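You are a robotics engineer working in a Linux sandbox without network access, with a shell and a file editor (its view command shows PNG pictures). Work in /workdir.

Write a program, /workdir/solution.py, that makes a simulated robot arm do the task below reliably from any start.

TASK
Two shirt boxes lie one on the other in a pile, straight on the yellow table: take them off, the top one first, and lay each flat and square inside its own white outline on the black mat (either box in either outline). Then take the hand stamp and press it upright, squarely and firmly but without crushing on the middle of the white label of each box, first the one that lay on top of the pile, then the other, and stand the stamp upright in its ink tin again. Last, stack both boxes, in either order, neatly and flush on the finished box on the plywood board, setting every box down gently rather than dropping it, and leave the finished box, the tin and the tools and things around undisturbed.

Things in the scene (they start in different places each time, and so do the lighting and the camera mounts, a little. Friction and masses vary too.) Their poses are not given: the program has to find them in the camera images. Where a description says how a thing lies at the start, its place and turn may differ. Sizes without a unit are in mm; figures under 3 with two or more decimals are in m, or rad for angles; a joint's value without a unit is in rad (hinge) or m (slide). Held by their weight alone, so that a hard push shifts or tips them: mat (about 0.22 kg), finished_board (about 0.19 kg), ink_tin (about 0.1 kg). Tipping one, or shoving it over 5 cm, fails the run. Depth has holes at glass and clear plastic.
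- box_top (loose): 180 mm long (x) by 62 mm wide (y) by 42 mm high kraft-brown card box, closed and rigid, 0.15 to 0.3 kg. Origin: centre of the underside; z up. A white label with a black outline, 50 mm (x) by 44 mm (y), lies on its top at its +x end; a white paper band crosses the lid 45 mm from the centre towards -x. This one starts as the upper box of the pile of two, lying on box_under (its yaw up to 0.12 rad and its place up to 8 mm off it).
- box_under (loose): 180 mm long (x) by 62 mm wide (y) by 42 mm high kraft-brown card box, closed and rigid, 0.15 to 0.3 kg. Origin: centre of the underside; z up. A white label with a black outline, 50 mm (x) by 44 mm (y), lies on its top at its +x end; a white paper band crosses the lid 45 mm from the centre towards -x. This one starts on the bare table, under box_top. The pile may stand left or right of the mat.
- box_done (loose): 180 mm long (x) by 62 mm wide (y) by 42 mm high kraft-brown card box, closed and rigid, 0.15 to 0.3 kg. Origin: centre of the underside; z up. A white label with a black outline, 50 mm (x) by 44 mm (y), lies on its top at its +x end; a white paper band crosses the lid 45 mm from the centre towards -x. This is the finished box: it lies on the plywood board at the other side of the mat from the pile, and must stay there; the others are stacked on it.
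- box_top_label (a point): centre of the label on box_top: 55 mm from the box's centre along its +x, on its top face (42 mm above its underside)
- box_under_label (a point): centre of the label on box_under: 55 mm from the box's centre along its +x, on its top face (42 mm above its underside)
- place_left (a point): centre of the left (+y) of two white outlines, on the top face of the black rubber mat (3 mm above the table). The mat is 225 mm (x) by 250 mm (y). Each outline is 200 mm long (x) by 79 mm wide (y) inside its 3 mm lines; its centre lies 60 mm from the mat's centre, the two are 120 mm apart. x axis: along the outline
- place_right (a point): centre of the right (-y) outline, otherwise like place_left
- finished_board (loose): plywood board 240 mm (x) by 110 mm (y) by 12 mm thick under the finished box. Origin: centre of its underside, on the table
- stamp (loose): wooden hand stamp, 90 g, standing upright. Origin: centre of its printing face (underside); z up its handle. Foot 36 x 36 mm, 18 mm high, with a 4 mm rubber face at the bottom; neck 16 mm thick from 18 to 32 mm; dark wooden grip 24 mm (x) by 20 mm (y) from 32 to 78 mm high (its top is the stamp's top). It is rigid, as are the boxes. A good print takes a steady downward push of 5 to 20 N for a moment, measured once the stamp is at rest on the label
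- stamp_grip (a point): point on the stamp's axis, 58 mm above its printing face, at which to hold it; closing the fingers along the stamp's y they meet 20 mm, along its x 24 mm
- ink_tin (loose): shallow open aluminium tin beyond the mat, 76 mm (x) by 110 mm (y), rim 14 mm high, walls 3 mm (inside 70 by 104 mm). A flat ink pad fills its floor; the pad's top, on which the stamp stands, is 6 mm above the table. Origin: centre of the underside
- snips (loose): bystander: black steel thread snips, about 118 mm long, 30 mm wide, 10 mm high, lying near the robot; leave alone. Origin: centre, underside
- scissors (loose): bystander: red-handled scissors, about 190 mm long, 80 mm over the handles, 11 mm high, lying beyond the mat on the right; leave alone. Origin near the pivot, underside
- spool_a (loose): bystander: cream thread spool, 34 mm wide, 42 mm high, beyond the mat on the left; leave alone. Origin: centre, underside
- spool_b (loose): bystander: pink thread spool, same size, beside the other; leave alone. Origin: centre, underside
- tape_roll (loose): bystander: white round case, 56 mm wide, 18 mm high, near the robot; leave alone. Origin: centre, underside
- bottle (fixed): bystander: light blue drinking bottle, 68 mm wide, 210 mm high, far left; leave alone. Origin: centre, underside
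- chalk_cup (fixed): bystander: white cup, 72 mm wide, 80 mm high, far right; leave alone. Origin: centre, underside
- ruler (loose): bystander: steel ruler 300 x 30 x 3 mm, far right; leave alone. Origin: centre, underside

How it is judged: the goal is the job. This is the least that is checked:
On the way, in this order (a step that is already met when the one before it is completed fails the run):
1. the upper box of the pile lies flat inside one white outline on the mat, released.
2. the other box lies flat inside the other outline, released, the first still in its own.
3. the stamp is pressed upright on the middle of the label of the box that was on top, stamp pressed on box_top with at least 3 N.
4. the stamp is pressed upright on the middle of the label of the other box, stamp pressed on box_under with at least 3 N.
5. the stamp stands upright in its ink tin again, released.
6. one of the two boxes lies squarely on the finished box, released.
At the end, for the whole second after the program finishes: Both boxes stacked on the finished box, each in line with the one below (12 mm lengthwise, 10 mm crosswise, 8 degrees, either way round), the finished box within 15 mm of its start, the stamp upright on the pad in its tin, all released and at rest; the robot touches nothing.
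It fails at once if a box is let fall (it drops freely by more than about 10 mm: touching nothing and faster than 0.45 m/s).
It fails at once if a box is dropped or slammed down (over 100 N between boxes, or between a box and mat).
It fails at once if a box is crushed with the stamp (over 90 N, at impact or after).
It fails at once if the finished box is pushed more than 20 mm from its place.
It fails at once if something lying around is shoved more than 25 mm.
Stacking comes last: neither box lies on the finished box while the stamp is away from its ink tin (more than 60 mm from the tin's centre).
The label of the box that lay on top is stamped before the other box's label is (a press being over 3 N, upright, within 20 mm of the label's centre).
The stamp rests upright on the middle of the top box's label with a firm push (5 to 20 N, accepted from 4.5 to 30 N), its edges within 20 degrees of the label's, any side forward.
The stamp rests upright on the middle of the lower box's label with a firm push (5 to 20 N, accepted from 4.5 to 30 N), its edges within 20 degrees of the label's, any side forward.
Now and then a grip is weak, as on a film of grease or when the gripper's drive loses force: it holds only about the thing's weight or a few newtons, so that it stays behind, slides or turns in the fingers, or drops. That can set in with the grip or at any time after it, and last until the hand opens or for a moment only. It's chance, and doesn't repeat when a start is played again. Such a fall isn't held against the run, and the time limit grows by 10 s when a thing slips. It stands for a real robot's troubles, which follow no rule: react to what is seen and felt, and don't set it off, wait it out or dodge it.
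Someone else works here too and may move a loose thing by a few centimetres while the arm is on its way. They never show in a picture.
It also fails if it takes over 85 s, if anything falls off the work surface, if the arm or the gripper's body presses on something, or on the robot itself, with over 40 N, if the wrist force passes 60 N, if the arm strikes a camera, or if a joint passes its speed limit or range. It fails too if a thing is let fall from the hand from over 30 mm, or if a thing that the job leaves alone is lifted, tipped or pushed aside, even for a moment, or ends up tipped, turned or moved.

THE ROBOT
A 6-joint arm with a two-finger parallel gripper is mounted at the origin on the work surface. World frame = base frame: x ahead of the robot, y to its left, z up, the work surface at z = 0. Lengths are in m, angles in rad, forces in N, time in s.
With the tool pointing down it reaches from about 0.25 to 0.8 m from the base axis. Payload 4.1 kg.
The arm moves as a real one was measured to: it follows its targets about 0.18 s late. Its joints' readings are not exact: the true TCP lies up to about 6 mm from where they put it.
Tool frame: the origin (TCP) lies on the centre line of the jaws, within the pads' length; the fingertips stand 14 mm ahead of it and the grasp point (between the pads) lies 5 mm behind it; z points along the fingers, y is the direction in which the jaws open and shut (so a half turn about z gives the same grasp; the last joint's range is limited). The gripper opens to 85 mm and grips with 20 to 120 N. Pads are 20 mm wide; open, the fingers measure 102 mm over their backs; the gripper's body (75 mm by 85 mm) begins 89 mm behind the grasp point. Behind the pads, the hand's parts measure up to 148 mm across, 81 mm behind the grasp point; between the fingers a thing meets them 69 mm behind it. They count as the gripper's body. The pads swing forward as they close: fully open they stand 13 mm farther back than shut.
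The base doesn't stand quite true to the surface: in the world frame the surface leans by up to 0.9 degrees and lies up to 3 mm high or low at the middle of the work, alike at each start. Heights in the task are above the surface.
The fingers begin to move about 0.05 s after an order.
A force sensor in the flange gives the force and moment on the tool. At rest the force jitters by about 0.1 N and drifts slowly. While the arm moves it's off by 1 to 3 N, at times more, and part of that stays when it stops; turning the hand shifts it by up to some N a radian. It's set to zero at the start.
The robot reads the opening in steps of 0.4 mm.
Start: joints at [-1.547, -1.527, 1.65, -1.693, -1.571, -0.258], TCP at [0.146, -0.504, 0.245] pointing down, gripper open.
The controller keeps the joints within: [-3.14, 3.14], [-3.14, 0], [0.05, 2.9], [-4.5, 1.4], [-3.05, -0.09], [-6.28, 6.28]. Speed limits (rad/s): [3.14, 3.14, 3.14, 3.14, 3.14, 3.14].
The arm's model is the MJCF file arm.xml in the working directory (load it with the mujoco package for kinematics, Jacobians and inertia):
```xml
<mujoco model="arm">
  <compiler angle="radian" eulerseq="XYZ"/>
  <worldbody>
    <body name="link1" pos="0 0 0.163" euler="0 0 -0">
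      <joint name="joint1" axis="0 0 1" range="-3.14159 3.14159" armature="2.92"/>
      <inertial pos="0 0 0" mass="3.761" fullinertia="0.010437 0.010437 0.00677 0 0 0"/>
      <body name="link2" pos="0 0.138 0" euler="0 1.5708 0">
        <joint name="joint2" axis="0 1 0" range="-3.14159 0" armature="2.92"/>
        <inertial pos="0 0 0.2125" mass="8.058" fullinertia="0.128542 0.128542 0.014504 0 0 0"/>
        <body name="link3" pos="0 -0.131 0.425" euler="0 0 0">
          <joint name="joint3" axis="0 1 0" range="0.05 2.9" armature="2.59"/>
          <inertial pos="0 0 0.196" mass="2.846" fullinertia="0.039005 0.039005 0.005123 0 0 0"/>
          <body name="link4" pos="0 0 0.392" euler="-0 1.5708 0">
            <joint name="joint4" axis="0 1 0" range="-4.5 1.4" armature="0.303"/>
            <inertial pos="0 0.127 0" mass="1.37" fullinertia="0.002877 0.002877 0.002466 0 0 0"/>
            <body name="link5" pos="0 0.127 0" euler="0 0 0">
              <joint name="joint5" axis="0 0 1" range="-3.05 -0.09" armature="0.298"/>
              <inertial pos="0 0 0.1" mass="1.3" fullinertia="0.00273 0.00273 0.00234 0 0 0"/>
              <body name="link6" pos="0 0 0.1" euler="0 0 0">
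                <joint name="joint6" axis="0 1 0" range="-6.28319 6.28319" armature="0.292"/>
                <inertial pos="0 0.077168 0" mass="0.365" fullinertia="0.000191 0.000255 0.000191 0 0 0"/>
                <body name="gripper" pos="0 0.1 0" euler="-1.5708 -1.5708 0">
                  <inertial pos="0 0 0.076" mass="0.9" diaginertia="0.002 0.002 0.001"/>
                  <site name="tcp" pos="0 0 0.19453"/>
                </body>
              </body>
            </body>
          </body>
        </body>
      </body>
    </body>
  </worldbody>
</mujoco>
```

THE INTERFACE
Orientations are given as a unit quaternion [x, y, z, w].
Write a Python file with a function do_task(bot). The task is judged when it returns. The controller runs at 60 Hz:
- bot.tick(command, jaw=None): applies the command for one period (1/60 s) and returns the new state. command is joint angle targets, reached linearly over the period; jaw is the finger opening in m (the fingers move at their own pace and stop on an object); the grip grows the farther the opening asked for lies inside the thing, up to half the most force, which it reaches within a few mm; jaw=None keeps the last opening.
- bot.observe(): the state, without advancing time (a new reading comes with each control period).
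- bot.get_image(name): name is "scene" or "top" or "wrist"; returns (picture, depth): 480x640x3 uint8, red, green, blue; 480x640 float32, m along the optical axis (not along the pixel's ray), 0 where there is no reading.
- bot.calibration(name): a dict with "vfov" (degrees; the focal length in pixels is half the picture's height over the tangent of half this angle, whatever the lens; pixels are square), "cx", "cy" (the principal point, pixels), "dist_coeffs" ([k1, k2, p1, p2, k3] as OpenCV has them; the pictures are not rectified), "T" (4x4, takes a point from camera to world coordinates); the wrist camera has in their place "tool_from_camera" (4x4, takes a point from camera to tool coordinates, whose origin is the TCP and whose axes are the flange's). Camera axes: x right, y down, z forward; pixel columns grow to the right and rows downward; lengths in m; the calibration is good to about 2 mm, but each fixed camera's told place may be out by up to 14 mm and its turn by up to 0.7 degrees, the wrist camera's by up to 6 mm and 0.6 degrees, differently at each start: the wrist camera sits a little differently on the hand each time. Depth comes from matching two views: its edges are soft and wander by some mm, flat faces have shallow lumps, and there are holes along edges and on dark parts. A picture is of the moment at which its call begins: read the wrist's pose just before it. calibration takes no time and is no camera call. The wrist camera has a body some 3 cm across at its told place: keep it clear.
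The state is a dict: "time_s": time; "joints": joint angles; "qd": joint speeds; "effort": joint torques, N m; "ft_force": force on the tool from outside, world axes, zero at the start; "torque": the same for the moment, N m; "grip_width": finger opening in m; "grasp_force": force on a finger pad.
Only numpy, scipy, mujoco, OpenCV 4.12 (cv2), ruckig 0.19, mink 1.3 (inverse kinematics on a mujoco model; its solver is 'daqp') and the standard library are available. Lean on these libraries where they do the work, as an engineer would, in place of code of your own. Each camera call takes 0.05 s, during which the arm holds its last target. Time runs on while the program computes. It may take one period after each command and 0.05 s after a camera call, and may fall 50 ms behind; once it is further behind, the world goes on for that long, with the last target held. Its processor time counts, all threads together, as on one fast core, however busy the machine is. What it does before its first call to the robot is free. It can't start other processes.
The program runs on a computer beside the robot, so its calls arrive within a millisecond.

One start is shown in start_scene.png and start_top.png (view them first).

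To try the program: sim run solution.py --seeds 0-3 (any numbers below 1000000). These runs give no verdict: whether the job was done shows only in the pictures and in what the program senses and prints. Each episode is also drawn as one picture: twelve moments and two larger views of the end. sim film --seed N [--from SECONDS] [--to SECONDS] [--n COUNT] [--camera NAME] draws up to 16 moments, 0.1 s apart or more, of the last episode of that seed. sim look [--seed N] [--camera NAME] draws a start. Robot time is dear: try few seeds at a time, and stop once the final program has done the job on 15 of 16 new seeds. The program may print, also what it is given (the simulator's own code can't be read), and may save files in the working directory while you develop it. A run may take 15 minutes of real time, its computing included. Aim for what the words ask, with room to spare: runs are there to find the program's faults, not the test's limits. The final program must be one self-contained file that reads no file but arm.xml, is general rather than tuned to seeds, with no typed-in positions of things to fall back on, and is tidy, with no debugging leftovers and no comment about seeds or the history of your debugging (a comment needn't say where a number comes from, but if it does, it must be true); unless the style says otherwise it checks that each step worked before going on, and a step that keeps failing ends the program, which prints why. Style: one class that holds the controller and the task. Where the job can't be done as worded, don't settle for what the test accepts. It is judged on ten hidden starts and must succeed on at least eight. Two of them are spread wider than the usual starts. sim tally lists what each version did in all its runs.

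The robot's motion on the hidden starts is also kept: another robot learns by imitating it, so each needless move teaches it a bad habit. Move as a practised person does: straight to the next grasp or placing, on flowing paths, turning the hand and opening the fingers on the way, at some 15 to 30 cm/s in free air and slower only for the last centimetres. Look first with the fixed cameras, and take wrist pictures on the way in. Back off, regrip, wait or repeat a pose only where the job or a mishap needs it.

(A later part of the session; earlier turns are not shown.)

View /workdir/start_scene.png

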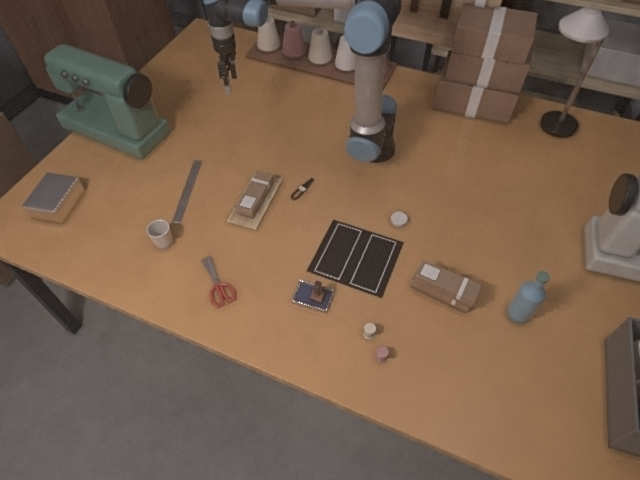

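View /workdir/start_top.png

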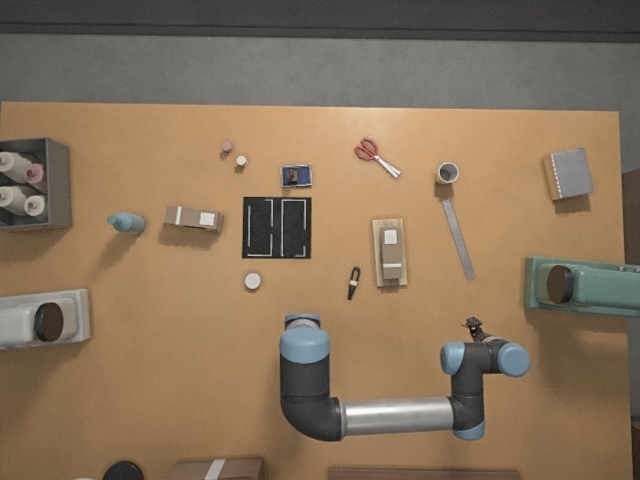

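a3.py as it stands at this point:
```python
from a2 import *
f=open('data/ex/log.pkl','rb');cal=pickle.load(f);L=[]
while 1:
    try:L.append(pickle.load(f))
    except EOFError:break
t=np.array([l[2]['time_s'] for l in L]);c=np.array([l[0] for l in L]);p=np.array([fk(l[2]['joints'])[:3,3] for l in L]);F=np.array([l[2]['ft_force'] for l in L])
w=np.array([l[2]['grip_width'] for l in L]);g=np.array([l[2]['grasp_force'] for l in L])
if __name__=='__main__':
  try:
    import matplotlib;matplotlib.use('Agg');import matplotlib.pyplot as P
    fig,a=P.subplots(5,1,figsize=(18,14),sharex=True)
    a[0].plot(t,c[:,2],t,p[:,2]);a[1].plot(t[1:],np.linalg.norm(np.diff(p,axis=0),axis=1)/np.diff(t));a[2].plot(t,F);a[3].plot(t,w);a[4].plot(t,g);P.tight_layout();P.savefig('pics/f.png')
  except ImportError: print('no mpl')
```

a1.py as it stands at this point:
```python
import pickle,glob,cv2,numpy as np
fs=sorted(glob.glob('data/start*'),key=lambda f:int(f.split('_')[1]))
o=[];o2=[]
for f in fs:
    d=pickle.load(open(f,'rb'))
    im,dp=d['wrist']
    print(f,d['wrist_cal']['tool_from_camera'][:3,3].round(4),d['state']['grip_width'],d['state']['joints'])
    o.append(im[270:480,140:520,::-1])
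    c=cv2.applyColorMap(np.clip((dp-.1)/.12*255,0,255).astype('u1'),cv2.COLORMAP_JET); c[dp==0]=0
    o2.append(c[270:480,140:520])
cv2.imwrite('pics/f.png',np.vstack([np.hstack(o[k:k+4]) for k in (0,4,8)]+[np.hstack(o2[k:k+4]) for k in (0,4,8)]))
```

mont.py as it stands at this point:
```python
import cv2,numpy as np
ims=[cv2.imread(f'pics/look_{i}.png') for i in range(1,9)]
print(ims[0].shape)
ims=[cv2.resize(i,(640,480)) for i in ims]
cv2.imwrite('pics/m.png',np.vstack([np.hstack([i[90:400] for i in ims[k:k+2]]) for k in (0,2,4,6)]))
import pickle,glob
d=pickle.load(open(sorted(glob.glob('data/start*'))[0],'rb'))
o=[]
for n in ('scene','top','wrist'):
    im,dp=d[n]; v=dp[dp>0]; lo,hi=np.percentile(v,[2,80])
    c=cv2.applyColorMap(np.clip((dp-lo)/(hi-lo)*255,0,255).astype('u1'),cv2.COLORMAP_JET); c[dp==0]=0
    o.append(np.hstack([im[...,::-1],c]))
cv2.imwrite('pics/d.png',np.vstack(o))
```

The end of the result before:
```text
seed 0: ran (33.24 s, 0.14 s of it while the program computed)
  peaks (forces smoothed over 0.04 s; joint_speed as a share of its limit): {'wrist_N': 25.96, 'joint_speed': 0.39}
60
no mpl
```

```bash
cd /workdir; cat > plot.py <<'E'
import cv2,numpy as np
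def plot(t,rows,fn,W=1700,H=210):
    out=[]
    for name,Y in rows:
        Y=np.asarray(Y).reshape(len(t),-1);im=np.full((H,W,3),255,'u1');lo,hi=np.nanmin(Y),np.nanmax(Y)+1e-9
        X=60+(t-t[0])/(t[-1]-t[0])*(W-70)
        st=1 if t[-1]-t[0]<40 else 2
        for s in np.arange(np.ceil(t[0]),t[-1],st):
            x=int(60+(s-t[0])/(t[-1]-t[0])*(W-70));cv2.line(im,(x,0),(x,H),(225,)*3);cv2.putText(im,'%d'%s,(x,H-2),0,.35,(0,0,0))
        for v in np.linspace(lo,hi,5):
            y=int(H-14-(v-lo)/(hi-lo)*(H-26));cv2.line(im,(60,y),(W,y),(225,)*3);cv2.putText(im,'%.3g'%v,(0,y+4),0,.4,(0,0,0))
        for j,col in zip(range(Y.shape[1]),[(0,0,220),(0,150,0),(220,0,0),(0,0,0)]):
            cv2.polylines(im,[(np.c_[X,H-14-(Y[:,j]-lo)/(hi-lo)*(H-26)]*16).astype('i4')],False,col,1,cv2.LINE_AA,4)
        cv2.putText(im,name,(70,14),0,.5,(0,0,0));out.append(im)
    cv2.imwrite(fn,np.vstack(out))
E
cat > a4.py <<'E'
from a3 import *
from plot import plot
sp=np.r_[0,np.linalg.norm(np.diff(p,axis=0),axis=1)/np.diff(t)]
plot(t,[('z',np.c_[c[:,2],p[:,2]]),('speed',sp),('F',F),('w',w),('g',g)],'pics/f.png')
i0=np.where(F[:,2]>6)[0]
st=[i0[0]]+list(i0[1:][np.diff(i0)>60])
for s in st:
    print()
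    for i in list(range(s-8,s+24))+list(range(s+24,s+150,6)):print('%.3f cmd %.3f z %.3f F %s w %.1f g %.1f'%(t[i],c[i,2]*1e3,p[i,2]*1e3,F[i],w[i]*1e3,g[i]))
ims=[]
for fn in sorted(glob.glob('data/ex/p*')):
    n,s,im,dp=pickle.load(open(fn,'rb'));im=cv2.resize(im[...,::-1],(240,180),interpolation=3);cv2.putText(im,fn[-7:-4]+' %.1f'%s['time_s'],(2,12),0,.45,(255,255,255));ims.append(im)
while len(ims)%8:ims.append(ims[0]*0)
cv2.imwrite('pics/m.png',np.vstack([np.hstack(ims[k:k+8]) for k in range(0,len(ims),8)]))
E
python a4.py
```

View /workdir/pics/f.png

View /workdir/pics/m.png

```text

5.042 cmd 66.597 z 66.610 F [-6.01 -2.57 -0.21] w 79.5 g 0.0
5.058 cmd 66.597 z 66.617 F [-5.84 -2.25 -0.35] w 76.9 g 0.0
5.075 cmd 66.597 z 66.611 F [-5.76 -2.38 -0.23] w 74.6 g 0.0
5.092 cmd 66.597 z 66.611 F [-5.79 -2.19 -0.17] w 72.0 g 0.0
5.108 cmd 66.597 z 66.605 F [-5.93 -2.42  0.05] w 69.4 g 0.0
5.125 cmd 66.597 z 66.607 F [-6.13 -2.3  -0.19] w 67.1 g 0.0
5.142 cmd 66.597 z 66.599 F [-5.89 -2.25 -0.21] w 64.5 g 0.0
5.158 cmd 66.597 z 66.598 F [-6.17  0.93  0.65] w 62.2 g 1.0
5.175 cmd 66.597 z 66.818 F [-11.09   2.59  21.83] w 59.9 g 43.6
5.192 cmd 66.597 z 67.355 F [-3.51 -4.9   3.41] w 59.2 g 64.9
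5.208 cmd 66.597 z 67.411 F [-6.47 -2.33  6.88] w 59.2 g 65.6
5.225 cmd 66.597 z 67.377 F [-6.52 -2.59  9.2 ] w 59.2 g 65.7
5.242 cmd 66.597 z 67.387 F [-6.5  -2.47  8.82] w 59.2 g 65.7
5.258 cmd 66.597 z 67.381 F [-6.42 -2.5   8.76] w 59.2 g 65.7
5.275 cmd 66.597 z 67.383 F [-6.45 -2.52  8.74] w 59.2 g 65.7
5.292 cmd 66.597 z 67.383 F [-6.48 -2.46  8.89] w 59.2 g 65.7
5.308 cmd 66.597 z 67.384 F [-6.42 -2.47  8.59] w 59.2 g 65.7
5.325 cmd 66.597 z 67.386 F [-6.26 -2.47  8.75] w 59.2 g 65.7
5.342 cmd 66.597 z 67.386 F [-6.34 -2.57  8.86] w 59.2 g 65.7
5.358 cmd 66.597 z 67.379 F [-6.42 -2.41  8.98] w 59.2 g 65.7
5.375 cmd 66.597 z 67.380 F [-6.36 -2.33  8.71] w 59.2 g 65.7
5.392 cmd 66.597 z 67.384 F [-6.45 -2.47  8.79] w 59.2 g 65.7
5.408 cmd 66.597 z 67.379 F [-6.4  -2.35  8.78] w 59.2 g 65.7
5.425 cmd 66.597 z 67.379 F [-6.37 -2.54  8.72] w 59.2 g 65.7
5.442 cmd 66.597 z 67.379 F [-6.62 -2.35  8.92] w 59.2 g 65.7
5.458 cmd 66.597 z 67.379 F [-6.46 -2.69  8.71] w 59.2 g 65.7
5.475 cmd 66.597 z 67.379 F [-6.43 -2.47  8.75] w 59.2 g 65.7
5.492 cmd 66.597 z 67.384 F [-6.19 -2.51  8.89] w 59.2 g 65.7
5.508 cmd 66.597 z 67.379 F [-6.38 -2.44  8.85] w 59.2 g 65.7
5.525 cmd 66.597 z 67.386 F [-6.39 -2.63  8.69] w 59.2 g 65.7
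5.542 cmd 66.597 z 67.386 F [-6.31 -2.61  8.53] w 59.2 g 65.7
5.558 cmd 66.597 z 67.379 F [-6.27 -2.52  8.79] w 59.2 g 65.7
5.575 cmd 66.597 z 67.379 F [-6.28 -2.41  8.47] w 59.2 g 65.7
5.675 cmd 66.597 z 67.379 F [-6.17 -2.44  8.82] w 59.2 g 65.7
5.775 cmd 66.597 z 67.386 F [-6.32 -2.45  9.05] w 59.2 g 65.7
5.875 cmd 66.597 z 67.380 F [-6.43 -2.58  8.82] w 59.2 g 65.7
6.025 cmd 66.634 z 67.387 F [-6.3  -2.44  8.77] w 59.2 g 65.7
6.125 cmd 68.968 z 67.413 F [-5.52 -3.27  6.15] w 59.2 g 65.5
6.225 cmd 78.205 z 67.943 F [-6.16 -2.67 -3.74] w 59.2 g 64.8
6.325 cmd 92.535 z 73.043 F [-6.17 -2.5  -3.21] w 59.2 g 64.8
6.425 cmd 106.535 z 83.461 F [-6.46 -2.27 -3.89] w 59.2 g 64.8
6.525 cmd 114.833 z 96.239 F [-6.16 -2.96 -2.99] w 59.2 g 64.8
6.625 cmd 116.588 z 106.988 F [-6.14 -2.21 -2.02] w 59.2 g 64.8
6.725 cmd 116.597 z 112.876 F [-5.32 -2.19 -2.32] w 59.2 g 64.8
6.825 cmd 116.597 z 115.139 F [-5.68 -2.15 -2.85] w 59.2 g 64.8
6.925 cmd 116.597 z 115.920 F [-6.01 -1.82 -3.03] w 59.2 g 64.8
7.025 cmd 116.597 z 116.186 F [-5.81 -2.12 -3.2 ] w 59.2 g 64.8
7.175 cmd 116.593 z 116.284 F [-6.06 -1.91 -3.2 ] w 59.2 g 64.8
7.275 cmd 116.538 z 116.301 F [-5.81 -2.38 -3.29] w 59.2 g 64.8
7.425 cmd 116.383 z 116.174 F [-6.1  -2.25 -3.01] w 59.2 g 64.8
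7.525 cmd 116.127 z 116.138 F [-5.5  -3.29 -2.8 ] w 59.2 g 64.8
7.625 cmd 115.811 z 115.974 F [-6.1  -3.37 -3.66] w 59.2 g 64.8
7.775 cmd 115.488 z 115.721 F [-5.85 -1.81 -2.85] w 59.2 g 64.8

13.492 cmd 29.537 z 31.433 F [-6.5  -2.23 -2.56] w 59.2 g 64.8
13.508 cmd 29.337 z 31.239 F [-6.2  -2.17 -2.47] w 59.2 g 64.8
13.525 cmd 29.137 z 31.038 F [-6.15 -2.27 -2.4 ] w 59.2 g 64.8
13.542 cmd 28.937 z 30.838 F [-6.26 -2.16 -2.53] w 59.2 g 64.8
13.558 cmd 28.737 z 30.636 F [-6.19 -2.4  -2.51] w 59.2 g 64.8
13.575 cmd 28.537 z 30.445 F [-5.96 -2.54 -2.74] w 59.2 g 64.8
13.592 cmd 28.337 z 30.236 F [-5.9  -2.43 -2.7 ] w 59.2 g 64.8
13.608 cmd 28.137 z 30.039 F [-6.27 -2.37 -1.75] w 59.2 g 64.8
13.625 cmd 27.937 z 29.861 F [-12.48  -3.42  11.97] w 59.2 g 66.2
13.642 cmd 29.861 z 29.793 F [-17.04  -3.81  19.53] w 59.2 g 67.0
13.658 cmd 29.861 z 29.752 F [-19.98  -3.94  25.08] w 59.2 g 67.5
13.675 cmd 29.861 z 29.730 F [-22.07  -3.81  28.64] w 59.2 g 67.8
13.692 cmd 29.861 z 29.749 F [-20.99  -3.64  26.21] w 59.2 g 67.7
13.708 cmd 29.861 z 29.783 F [-19.48  -3.88  22.47] w 59.2 g 67.3
13.725 cmd 29.861 z 29.809 F [-18.3   -3.89  19.31] w 59.2 g 66.9
13.742 cmd 29.861 z 29.831 F [-16.62  -3.73  16.85] w 59.2 g 66.7
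13.758 cmd 29.861 z 29.848 F [-15.73  -3.58  14.72] w 59.2 g 66.5
13.775 cmd 29.861 z 29.859 F [-14.86  -3.51  13.1 ] w 59.2 g 66.3
13.792 cmd 29.861 z 29.867 F [-14.23  -3.53  11.6 ] w 59.2 g 66.2
13.808 cmd 29.861 z 29.889 F [-11.56  -3.23   8.52] w 59.2 g 65.9
13.825 cmd 29.861 z 29.893 F [-11.56  -3.21   8.09] w 59.2 g 65.8
13.842 cmd 29.861 z 29.898 F [-11.14  -3.24   7.47] w 59.2 g 65.8
13.858 cmd 29.861 z 29.898 F [-11.16  -3.32   7.09] w 59.2 g 65.7
13.875 cmd 29.861 z 29.908 F [-10.77  -3.07   6.82] w 59.2 g 65.7
13.892 cmd 29.861 z 29.911 F [-10.36  -2.99   6.08] w 59.2 g 65.7
13.908 cmd 29.861 z 29.912 F [-10.29  -3.05   6.16] w 59.2 g 65.6
13.925 cmd 29.861 z 29.918 F [-10.02  -3.16   5.91] w 59.2 g 65.6
13.942 cmd 29.861 z 29.916 F [-10.09  -3.     5.49] w 59.2 g 65.6
13.958 cmd 29.861 z 29.911 F [-10.13  -3.     5.52] w 59.2 g 65.5
13.975 cmd 29.861 z 29.920 F [-9.95 -3.01  5.26] w 59.2 g 65.5
13.992 cmd 29.861 z 29.922 F [-9.66 -3.1   5.1 ] w 59.2 g 65.5
14.008 cmd 29.861 z 29.924 F [-9.76 -2.9   4.91] w 59.2 g 65.5
14.025 cmd 29.861 z 29.922 F [-9.56 -2.97  4.79] w 59.2 g 65.5
14.125 cmd 29.861 z 29.917 F [-9.47 -2.92  4.43] w 59.2 g 65.5
14.225 cmd 29.861 z 29.920 F [-9.31 -2.76  4.4 ] w 59.2 g 65.5
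14.325 cmd 29.861 z 29.919 F [-9.18 -2.85  4.3 ] w 59.2 g 65.5
14.425 cmd 29.861 z 29.923 F [-9.27 -2.94  4.22] w 59.2 g 65.5
14.575 cmd 29.861 z 29.819 F [-6.05 -2.77  0.42] w 64.8 g 0.0
14.675 cmd 29.861 z 29.861 F [-5.97 -2.62  0.13] w 79.9 g 0.0
14.775 cmd 29.861 z 29.862 F [-5.82 -2.61 -0.07] w 84.8 g 0.0
14.875 cmd 29.861 z 29.856 F [-5.95 -2.56  0.02] w 84.8 g 0.0
14.975 cmd 29.861 z 29.860 F [-5.93 -2.57 -0.02] w 84.8 g 0.0
15.075 cmd 29.861 z 29.860 F [-5.95 -2.63  0.03] w 84.8 g 0.0
15.175 cmd 30.861 z 29.868 F [-5.95 -2.54  0.12] w 84.8 g 0.0
15.275 cmd 37.564 z 30.465 F [-5.76 -2.67 -0.49] w 84.8 g 0.0
15.425 cmd 62.512 z 38.494 F [-4.99 -2.39 -0.42] w 84.8 g 0.0
15.525 cmd 86.632 z 51.268 F [-6.07 -2.7  -1.48] w 84.8 g 0.0
15.625 cmd 117.882 z 70.780 F [-4.59 -2.2  -0.65] w 84.8 g 0.0
15.775 cmd 148.132 z 105.721 F [-5.66 -2.02 -0.74] w 84.8 g 0.0
15.875 cmd 166.428 z 129.685 F [-5.37 -2.4  -0.07] w 84.8 g 0.0
16.025 cmd 178.981 z 159.589 F [-5.41 -3.22  0.97] w 84.8 g 0.0
16.125 cmd 179.861 z 171.203 F [-5.63 -2.44  0.27] w 84.8 g 0.0
16.225 cmd 179.829 z 176.739 F [-5.65 -2.52  0.14] w 84.8 g 0.0

20.775 cmd 72.995 z 73.008 F [ 1.11 -0.29 -0.07] w 41.5 g 0.0
20.792 cmd 72.995 z 73.009 F [ 1.25 -0.39 -0.08] w 39.2 g 0.0
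20.808 cmd 72.995 z 73.000 F [ 1.04 -0.23 -0.1 ] w 36.6 g 0.0
20.825 cmd 72.995 z 73.004 F [ 1.14 -0.44  0.08] w 33.9 g 0.0
20.842 cmd 72.995 z 73.004 F [ 1.3  -0.4   0.07] w 31.7 g 0.0
20.858 cmd 72.995 z 73.005 F [ 1.27 -0.36  0.16] w 29.0 g 0.0
20.875 cmd 72.995 z 72.997 F [ 1.25 -0.4   0.14] w 26.8 g 0.0
20.892 cmd 72.995 z 73.001 F [2.63 0.21 2.1 ] w 24.1 g 1.9
20.908 cmd 72.995 z 73.087 F [-1.01 -0.16 11.04] w 21.9 g 37.5
20.925 cmd 72.995 z 73.328 F [ 0.92 -0.24  2.92] w 20.7 g 60.4
20.942 cmd 72.995 z 73.398 F [ 1.08 -0.2   3.18] w 20.7 g 60.2
20.958 cmd 72.995 z 73.378 F [ 1.1  -0.11  3.36] w 20.7 g 60.1
20.975 cmd 72.995 z 73.380 F [ 1.09 -0.07  3.54] w 20.7 g 60.2
20.992 cmd 72.995 z 73.376 F [ 1.01 -0.03  3.51] w 20.7 g 60.2
21.008 cmd 72.995 z 73.383 F [ 0.93 -0.03  3.49] w 20.7 g 60.2
21.025 cmd 72.995 z 73.377 F [1.   0.08 3.52] w 20.7 g 60.2
21.042 cmd 72.995 z 73.376 F [ 0.98 -0.11  3.6 ] w 20.7 g 60.2
21.058 cmd 72.995 z 73.377 F [ 1.04 -0.17  3.61] w 20.7 g 60.2
21.075 cmd 72.995 z 73.377 F [ 1.15 -0.    3.36] w 20.7 g 60.2
21.092 cmd 72.995 z 73.377 F [ 1.16 -0.11  3.55] w 20.7 g 60.2
21.108 cmd 72.995 z 73.379 F [ 1.   -0.24  3.67] w 20.7 g 60.2
21.125 cmd 72.995 z 73.384 F [ 0.91 -0.14  3.48] w 20.7 g 60.2
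21.142 cmd 72.995 z 73.379 F [ 0.9  -0.04  3.66] w 20.7 g 60.2
21.158 cmd 72.995 z 73.376 F [ 1.03 -0.17  3.41] w 20.7 g 60.2
21.175 cmd 72.995 z 73.377 F [ 0.86 -0.07  3.62] w 20.7 g 60.2
21.192 cmd 72.995 z 73.371 F [ 1.19 -0.14  3.57] w 20.7 g 60.2
21.208 cmd 72.995 z 73.377 F [ 0.92 -0.08  3.38] w 20.7 g 60.2
21.225 cmd 72.995 z 73.377 F [ 1.26 -0.23  3.36] w 20.7 g 60.2
21.242 cmd 72.995 z 73.377 F [ 0.95 -0.12  3.52] w 20.7 g 60.2
21.258 cmd 72.995 z 73.377 F [ 1.05 -0.14  3.52] w 20.7 g 60.2
21.275 cmd 72.995 z 73.384 F [1.09 0.05 3.63] w 20.7 g 60.2
21.292 cmd 72.995 z 73.377 F [ 1.26 -0.02  3.38] w 20.7 g 60.2
21.308 cmd 72.995 z 73.377 F [ 0.92 -0.14  3.29] w 20.7 g 60.2
21.408 cmd 72.995 z 73.384 F [0.78 0.23 3.75] w 20.7 g 60.2
21.508 cmd 72.995 z 73.377 F [0.94 0.06 3.52] w 20.7 g 60.2
21.608 cmd 72.995 z 73.378 F [ 0.94 -0.02  3.39] w 20.7 g 60.2
21.758 cmd 73.120 z 73.384 F [0.93 0.01 3.6 ] w 20.7 g 60.2
21.858 cmd 76.366 z 73.443 F [ 1.76 -0.28  0.83] w 20.7 g 59.9
21.958 cmd 87.030 z 74.779 F [ 1.08  0.44 -1.8 ] w 20.7 g 59.8
22.058 cmd 104.239 z 81.190 F [ 0.82 -0.14 -1.7 ] w 20.7 g 59.8
22.158 cmd 122.642 z 93.638 F [ 0.3   0.23 -2.24] w 20.7 g 59.8
22.258 cmd 136.340 z 109.777 F [ 0.5  -0.25 -0.56] w 20.7 g 59.8
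22.358 cmd 142.272 z 125.044 F [ 0.54  0.81 -0.38] w 20.7 g 59.8
22.458 cmd 142.995 z 135.406 F [ 0.77  0.4  -0.32] w 20.7 g 59.8
22.558 cmd 142.995 z 140.258 F [ 0.98 -0.39 -0.74] w 20.7 g 59.8
22.658 cmd 142.995 z 142.006 F [ 0.74 -0.22 -1.02] w 20.7 g 59.8
22.758 cmd 142.995 z 142.598 F [ 0.65 -0.04 -1.09] w 20.7 g 59.8
22.858 cmd 142.995 z 142.807 F [ 1.2   0.08 -1.32] w 20.7 g 59.8
23.008 cmd 142.995 z 142.882 F [ 0.93  0.14 -1.12] w 20.7 g 59.8
23.108 cmd 142.995 z 142.875 F [ 1.29 -0.15 -1.07] w 20.7 g 59.8
23.258 cmd 142.995 z 142.821 F [ 1.75  0.06 -0.45] w 20.7 g 59.7
23.358 cmd 142.995 z 142.895 F [ 2.25  0.01 -0.94] w 20.7 g 59.7
23.458 cmd 142.995 z 143.093 F [ 1.84 -0.52 -0.48] w 20.7 g 59.7

26.775 cmd 111.421 z 112.745 F [ 1.58 -0.73 -0.97] w 20.7 g 59.7
26.792 cmd 111.287 z 112.614 F [ 1.49 -0.7  -1.  ] w 20.7 g 59.7
26.808 cmd 111.154 z 112.477 F [ 1.64 -0.93 -0.82] w 20.7 g 59.7
26.825 cmd 111.021 z 112.341 F [ 1.5  -0.96 -0.78] w 20.7 g 59.7
26.842 cmd 110.887 z 112.210 F [ 1.4  -0.86 -0.65] w 20.7 g 59.7
26.858 cmd 110.754 z 112.073 F [ 1.42 -0.78 -0.76] w 20.7 g 59.7
26.875 cmd 110.621 z 111.943 F [ 1.56 -0.83 -0.71] w 20.7 g 59.7
26.892 cmd 110.487 z 111.820 F [ 1.35 -0.57  4.35] w 20.7 g 60.4
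26.908 cmd 111.820 z 111.770 F [ 0.01 -0.7   6.01] w 20.7 g 60.5
26.925 cmd 111.820 z 111.740 F [-0.92 -0.72  8.35] w 20.7 g 60.7
26.942 cmd 111.820 z 111.729 F [-1.5  -0.6   9.87] w 20.7 g 60.8
26.958 cmd 111.820 z 111.741 F [-1.62 -0.82  9.34] w 20.7 g 60.8
26.975 cmd 111.820 z 111.765 F [-1.27 -0.79  7.77] w 20.7 g 60.7
26.992 cmd 111.820 z 111.778 F [-0.95 -0.76  6.46] w 20.7 g 60.5
27.008 cmd 111.820 z 111.788 F [-0.29 -1.01  5.65] w 20.7 g 60.4
27.025 cmd 111.820 z 111.798 F [-0.26 -1.02  4.8 ] w 20.7 g 60.3
27.042 cmd 111.820 z 111.812 F [-0.   -0.93  4.46] w 20.7 g 60.3
27.058 cmd 111.820 z 111.817 F [ 0.26 -0.82  3.5 ] w 20.7 g 60.2
27.075 cmd 111.820 z 111.826 F [ 0.31 -0.81  3.16] w 20.7 g 60.2
27.092 cmd 111.820 z 111.835 F [ 0.52 -0.85  2.86] w 20.7 g 60.1
27.108 cmd 111.820 z 111.835 F [ 0.71 -0.74  2.55] w 20.7 g 60.1
27.125 cmd 111.820 z 111.841 F [ 0.68 -0.89  2.19] w 20.7 g 60.1
27.142 cmd 111.820 z 111.847 F [ 0.75 -0.96  1.94] w 20.7 g 60.0
27.158 cmd 111.820 z 111.842 F [ 0.83 -0.86  1.86] w 20.7 g 60.0
27.175 cmd 111.820 z 111.850 F [ 0.96 -0.77  1.79] w 20.7 g 60.0
27.192 cmd 111.820 z 111.850 F [ 0.82 -0.86  1.76] w 20.7 g 60.0
27.208 cmd 111.820 z 111.854 F [ 0.77 -0.78  1.51] w 20.7 g 60.0
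27.225 cmd 111.820 z 111.862 F [ 0.87 -0.67  1.49] w 20.7 g 60.0
27.242 cmd 111.820 z 111.849 F [ 1.   -0.55  1.54] w 20.7 g 60.0
27.258 cmd 111.820 z 111.858 F [ 1.16 -0.66  1.27] w 20.7 g 60.0
27.275 cmd 111.820 z 111.856 F [ 1.21 -0.75  1.43] w 20.7 g 60.0
27.292 cmd 111.820 z 111.861 F [ 1.18 -0.76  1.31] w 20.7 g 60.0
27.308 cmd 111.820 z 111.860 F [ 1.07 -0.86  1.25] w 20.7 g 60.0
27.408 cmd 111.820 z 111.855 F [ 1.1  -0.93  1.43] w 20.7 g 59.9
27.508 cmd 111.820 z 111.860 F [ 1.45 -0.48  1.27] w 20.7 g 59.9
27.608 cmd 111.820 z 111.865 F [ 1.09 -0.83  1.12] w 20.7 g 59.9
27.708 cmd 111.520 z 111.864 F [ 1.06 -0.7   1.33] w 20.7 g 59.9
27.808 cmd 111.520 z 111.830 F [ 0.69 -0.68  3.46] w 20.7 g 60.2
27.908 cmd 111.520 z 111.803 F [ 0.07 -0.9   4.62] w 20.7 g 60.3
28.008 cmd 111.520 z 111.805 F [-0.25 -1.06  5.12] w 20.7 g 60.4
28.108 cmd 111.520 z 111.799 F [-0.28 -0.79  5.06] w 20.7 g 60.4
28.208 cmd 111.520 z 111.801 F [-0.11 -0.58  5.2 ] w 20.7 g 60.4
28.308 cmd 111.520 z 111.803 F [-0.3  -0.87  5.32] w 20.7 g 60.4
28.408 cmd 111.520 z 111.796 F [-0.24 -0.76  5.41] w 20.7 g 60.4
28.508 cmd 111.220 z 111.791 F [-0.32 -0.72  5.36] w 20.7 g 60.4
28.608 cmd 111.220 z 111.764 F [-0.94 -0.75  7.34] w 20.7 g 60.6
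28.708 cmd 111.220 z 111.748 F [-1.47 -0.72  8.7 ] w 20.7 g 60.7
28.808 cmd 111.220 z 111.738 F [-1.61 -0.56  9.53] w 20.7 g 60.8
28.908 cmd 111.220 z 111.744 F [-1.78 -0.59  9.57] w 20.7 g 60.8
29.008 cmd 111.220 z 111.740 F [-1.6  -0.47  9.54] w 20.7 g 60.8
29.108 cmd 111.220 z 111.740 F [-1.9  -0.81  9.7 ] w 20.7 g 60.8
29.208 cmd 111.220 z 111.747 F [-1.69 -0.58  9.51] w 20.7 g 60.8
29.358 cmd 111.225 z 111.741 F [-1.7  -0.76  9.59] w 20.7 g 60.8

28.442 cmd 111.520 z 111.796 F [-0.24 -0.79  5.38] w 20.7 g 60.4
28.458 cmd 111.520 z 111.796 F [-0.36 -0.48  5.24] w 20.7 g 60.4
28.475 cmd 111.520 z 111.803 F [-0.39 -0.96  5.51] w 20.7 g 60.4
28.492 cmd 111.520 z 111.796 F [-0.26 -0.86  5.36] w 20.7 g 60.4
28.508 cmd 111.220 z 111.791 F [-0.32 -0.72  5.36] w 20.7 g 60.4
28.525 cmd 111.220 z 111.796 F [-0.31 -0.74  5.32] w 20.7 g 60.4
28.542 cmd 111.220 z 111.797 F [-0.12 -0.84  5.32] w 20.7 g 60.4
28.558 cmd 111.220 z 111.796 F [-0.54 -0.83  5.93] w 20.7 g 60.4
28.575 cmd 111.220 z 111.773 F [-0.08 -0.76  6.65] w 20.7 g 60.5
28.592 cmd 111.220 z 111.775 F [-0.77 -0.76  6.98] w 20.7 g 60.6
28.608 cmd 111.220 z 111.764 F [-0.94 -0.75  7.34] w 20.7 g 60.6
28.625 cmd 111.220 z 111.759 F [-1.03 -0.58  7.58] w 20.7 g 60.6
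28.642 cmd 111.220 z 111.753 F [-1.31 -0.76  8.17] w 20.7 g 60.7
28.658 cmd 111.220 z 111.753 F [-1.16 -0.87  8.4 ] w 20.7 g 60.7
28.675 cmd 111.220 z 111.751 F [-1.25 -0.72  8.7 ] w 20.7 g 60.7
28.692 cmd 111.220 z 111.751 F [-1.48 -0.77  8.79] w 20.7 g 60.7
28.708 cmd 111.220 z 111.748 F [-1.47 -0.72  8.7 ] w 20.7 g 60.7
28.725 cmd 111.220 z 111.745 F [-1.58 -0.68  9.13] w 20.7 g 60.7
28.742 cmd 111.220 z 111.741 F [-1.68 -0.82  9.13] w 20.7 g 60.8
28.758 cmd 111.220 z 111.745 F [-1.57 -0.64  9.29] w 20.7 g 60.8
28.775 cmd 111.220 z 111.741 F [-1.68 -0.51  9.16] w 20.7 g 60.8
28.792 cmd 111.220 z 111.749 F [-1.57 -0.61  9.35] w 20.7 g 60.8
28.808 cmd 111.220 z 111.738 F [-1.61 -0.56  9.53] w 20.7 g 60.8
28.825 cmd 111.220 z 111.739 F [-1.97 -0.63  9.38] w 20.7 g 60.8
28.842 cmd 111.220 z 111.741 F [-1.59 -0.45  9.43] w 20.7 g 60.8
28.858 cmd 111.220 z 111.743 F [-1.56 -0.45  9.57] w 20.7 g 60.8
28.875 cmd 111.220 z 111.743 F [-1.69 -0.68  9.4 ] w 20.7 g 60.8
28.892 cmd 111.220 z 111.743 F [-1.5  -0.76  9.57] w 20.7 g 60.8
28.908 cmd 111.220 z 111.744 F [-1.78 -0.59  9.57] w 20.7 g 60.8
28.925 cmd 111.220 z 111.744 F [-1.74 -0.82  9.63] w 20.7 g 60.8
28.942 cmd 111.220 z 111.744 F [-1.62 -0.66  9.64] w 20.7 g 60.8
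28.958 cmd 111.220 z 111.738 F [-1.7  -0.63  9.43] w 20.7 g 60.8
28.975 cmd 111.220 z 111.740 F [-1.81 -0.5   9.46] w 20.7 g 60.8
29.075 cmd 111.220 z 111.740 F [-1.6  -0.81  9.58] w 20.7 g 60.8
29.175 cmd 111.220 z 111.740 F [-1.72 -0.71  9.71] w 20.7 g 60.8
29.275 cmd 111.220 z 111.740 F [-1.72 -0.8   9.59] w 20.7 g 60.8
29.425 cmd 111.799 z 111.745 F [-1.77 -0.57  9.46] w 20.7 g 60.8
29.525 cmd 117.253 z 111.904 F [ 1.33 -0.27 -0.87] w 20.7 g 59.8
29.625 cmd 129.003 z 114.537 F [ 1.64 -0.08 -2.53] w 20.7 g 59.7
29.725 cmd 141.753 z 122.216 F [ 1.53 -0.16 -1.84] w 20.7 g 59.7
29.825 cmd 149.632 z 133.000 F [ 2.01  0.35 -0.67] w 20.7 g 59.7
29.925 cmd 151.215 z 142.623 F [ 2.18 -0.25 -1.  ] w 20.7 g 59.7
30.025 cmd 151.282 z 147.973 F [ 1.76 -0.48 -0.55] w 20.7 g 59.7
30.125 cmd 151.869 z 150.091 F [ 1.53 -0.67 -0.62] w 20.7 g 59.7
30.275 cmd 154.336 z 151.744 F [ 2.02 -0.53 -1.05] w 20.7 g 59.7
30.375 cmd 156.807 z 153.138 F [ 1.31 -0.9  -1.83] w 20.7 g 59.7
30.475 cmd 159.386 z 155.244 F [ 0.01 -0.67 -1.31] w 20.7 g 59.7
30.625 cmd 163.254 z 158.910 F [-1.48 -1.41 -1.91] w 20.7 g 59.8
30.725 cmd 165.833 z 161.443 F [-2.17  0.83 -1.23] w 20.7 g 59.8
30.875 cmd 169.701 z 165.412 F [-1.83  1.49 -0.45] w 20.7 g 59.8
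30.975 cmd 172.279 z 167.883 F [-2.76 -0.18 -0.11] w 20.7 g 59.8
31.075 cmd 174.858 z 170.501 F [-3.71 -0.49 -0.82] w 20.7 g 59.8
31.225 cmd 178.228 z 174.360 F [-2.76 -0.39 -0.71] w 20.7 g 59.8
```

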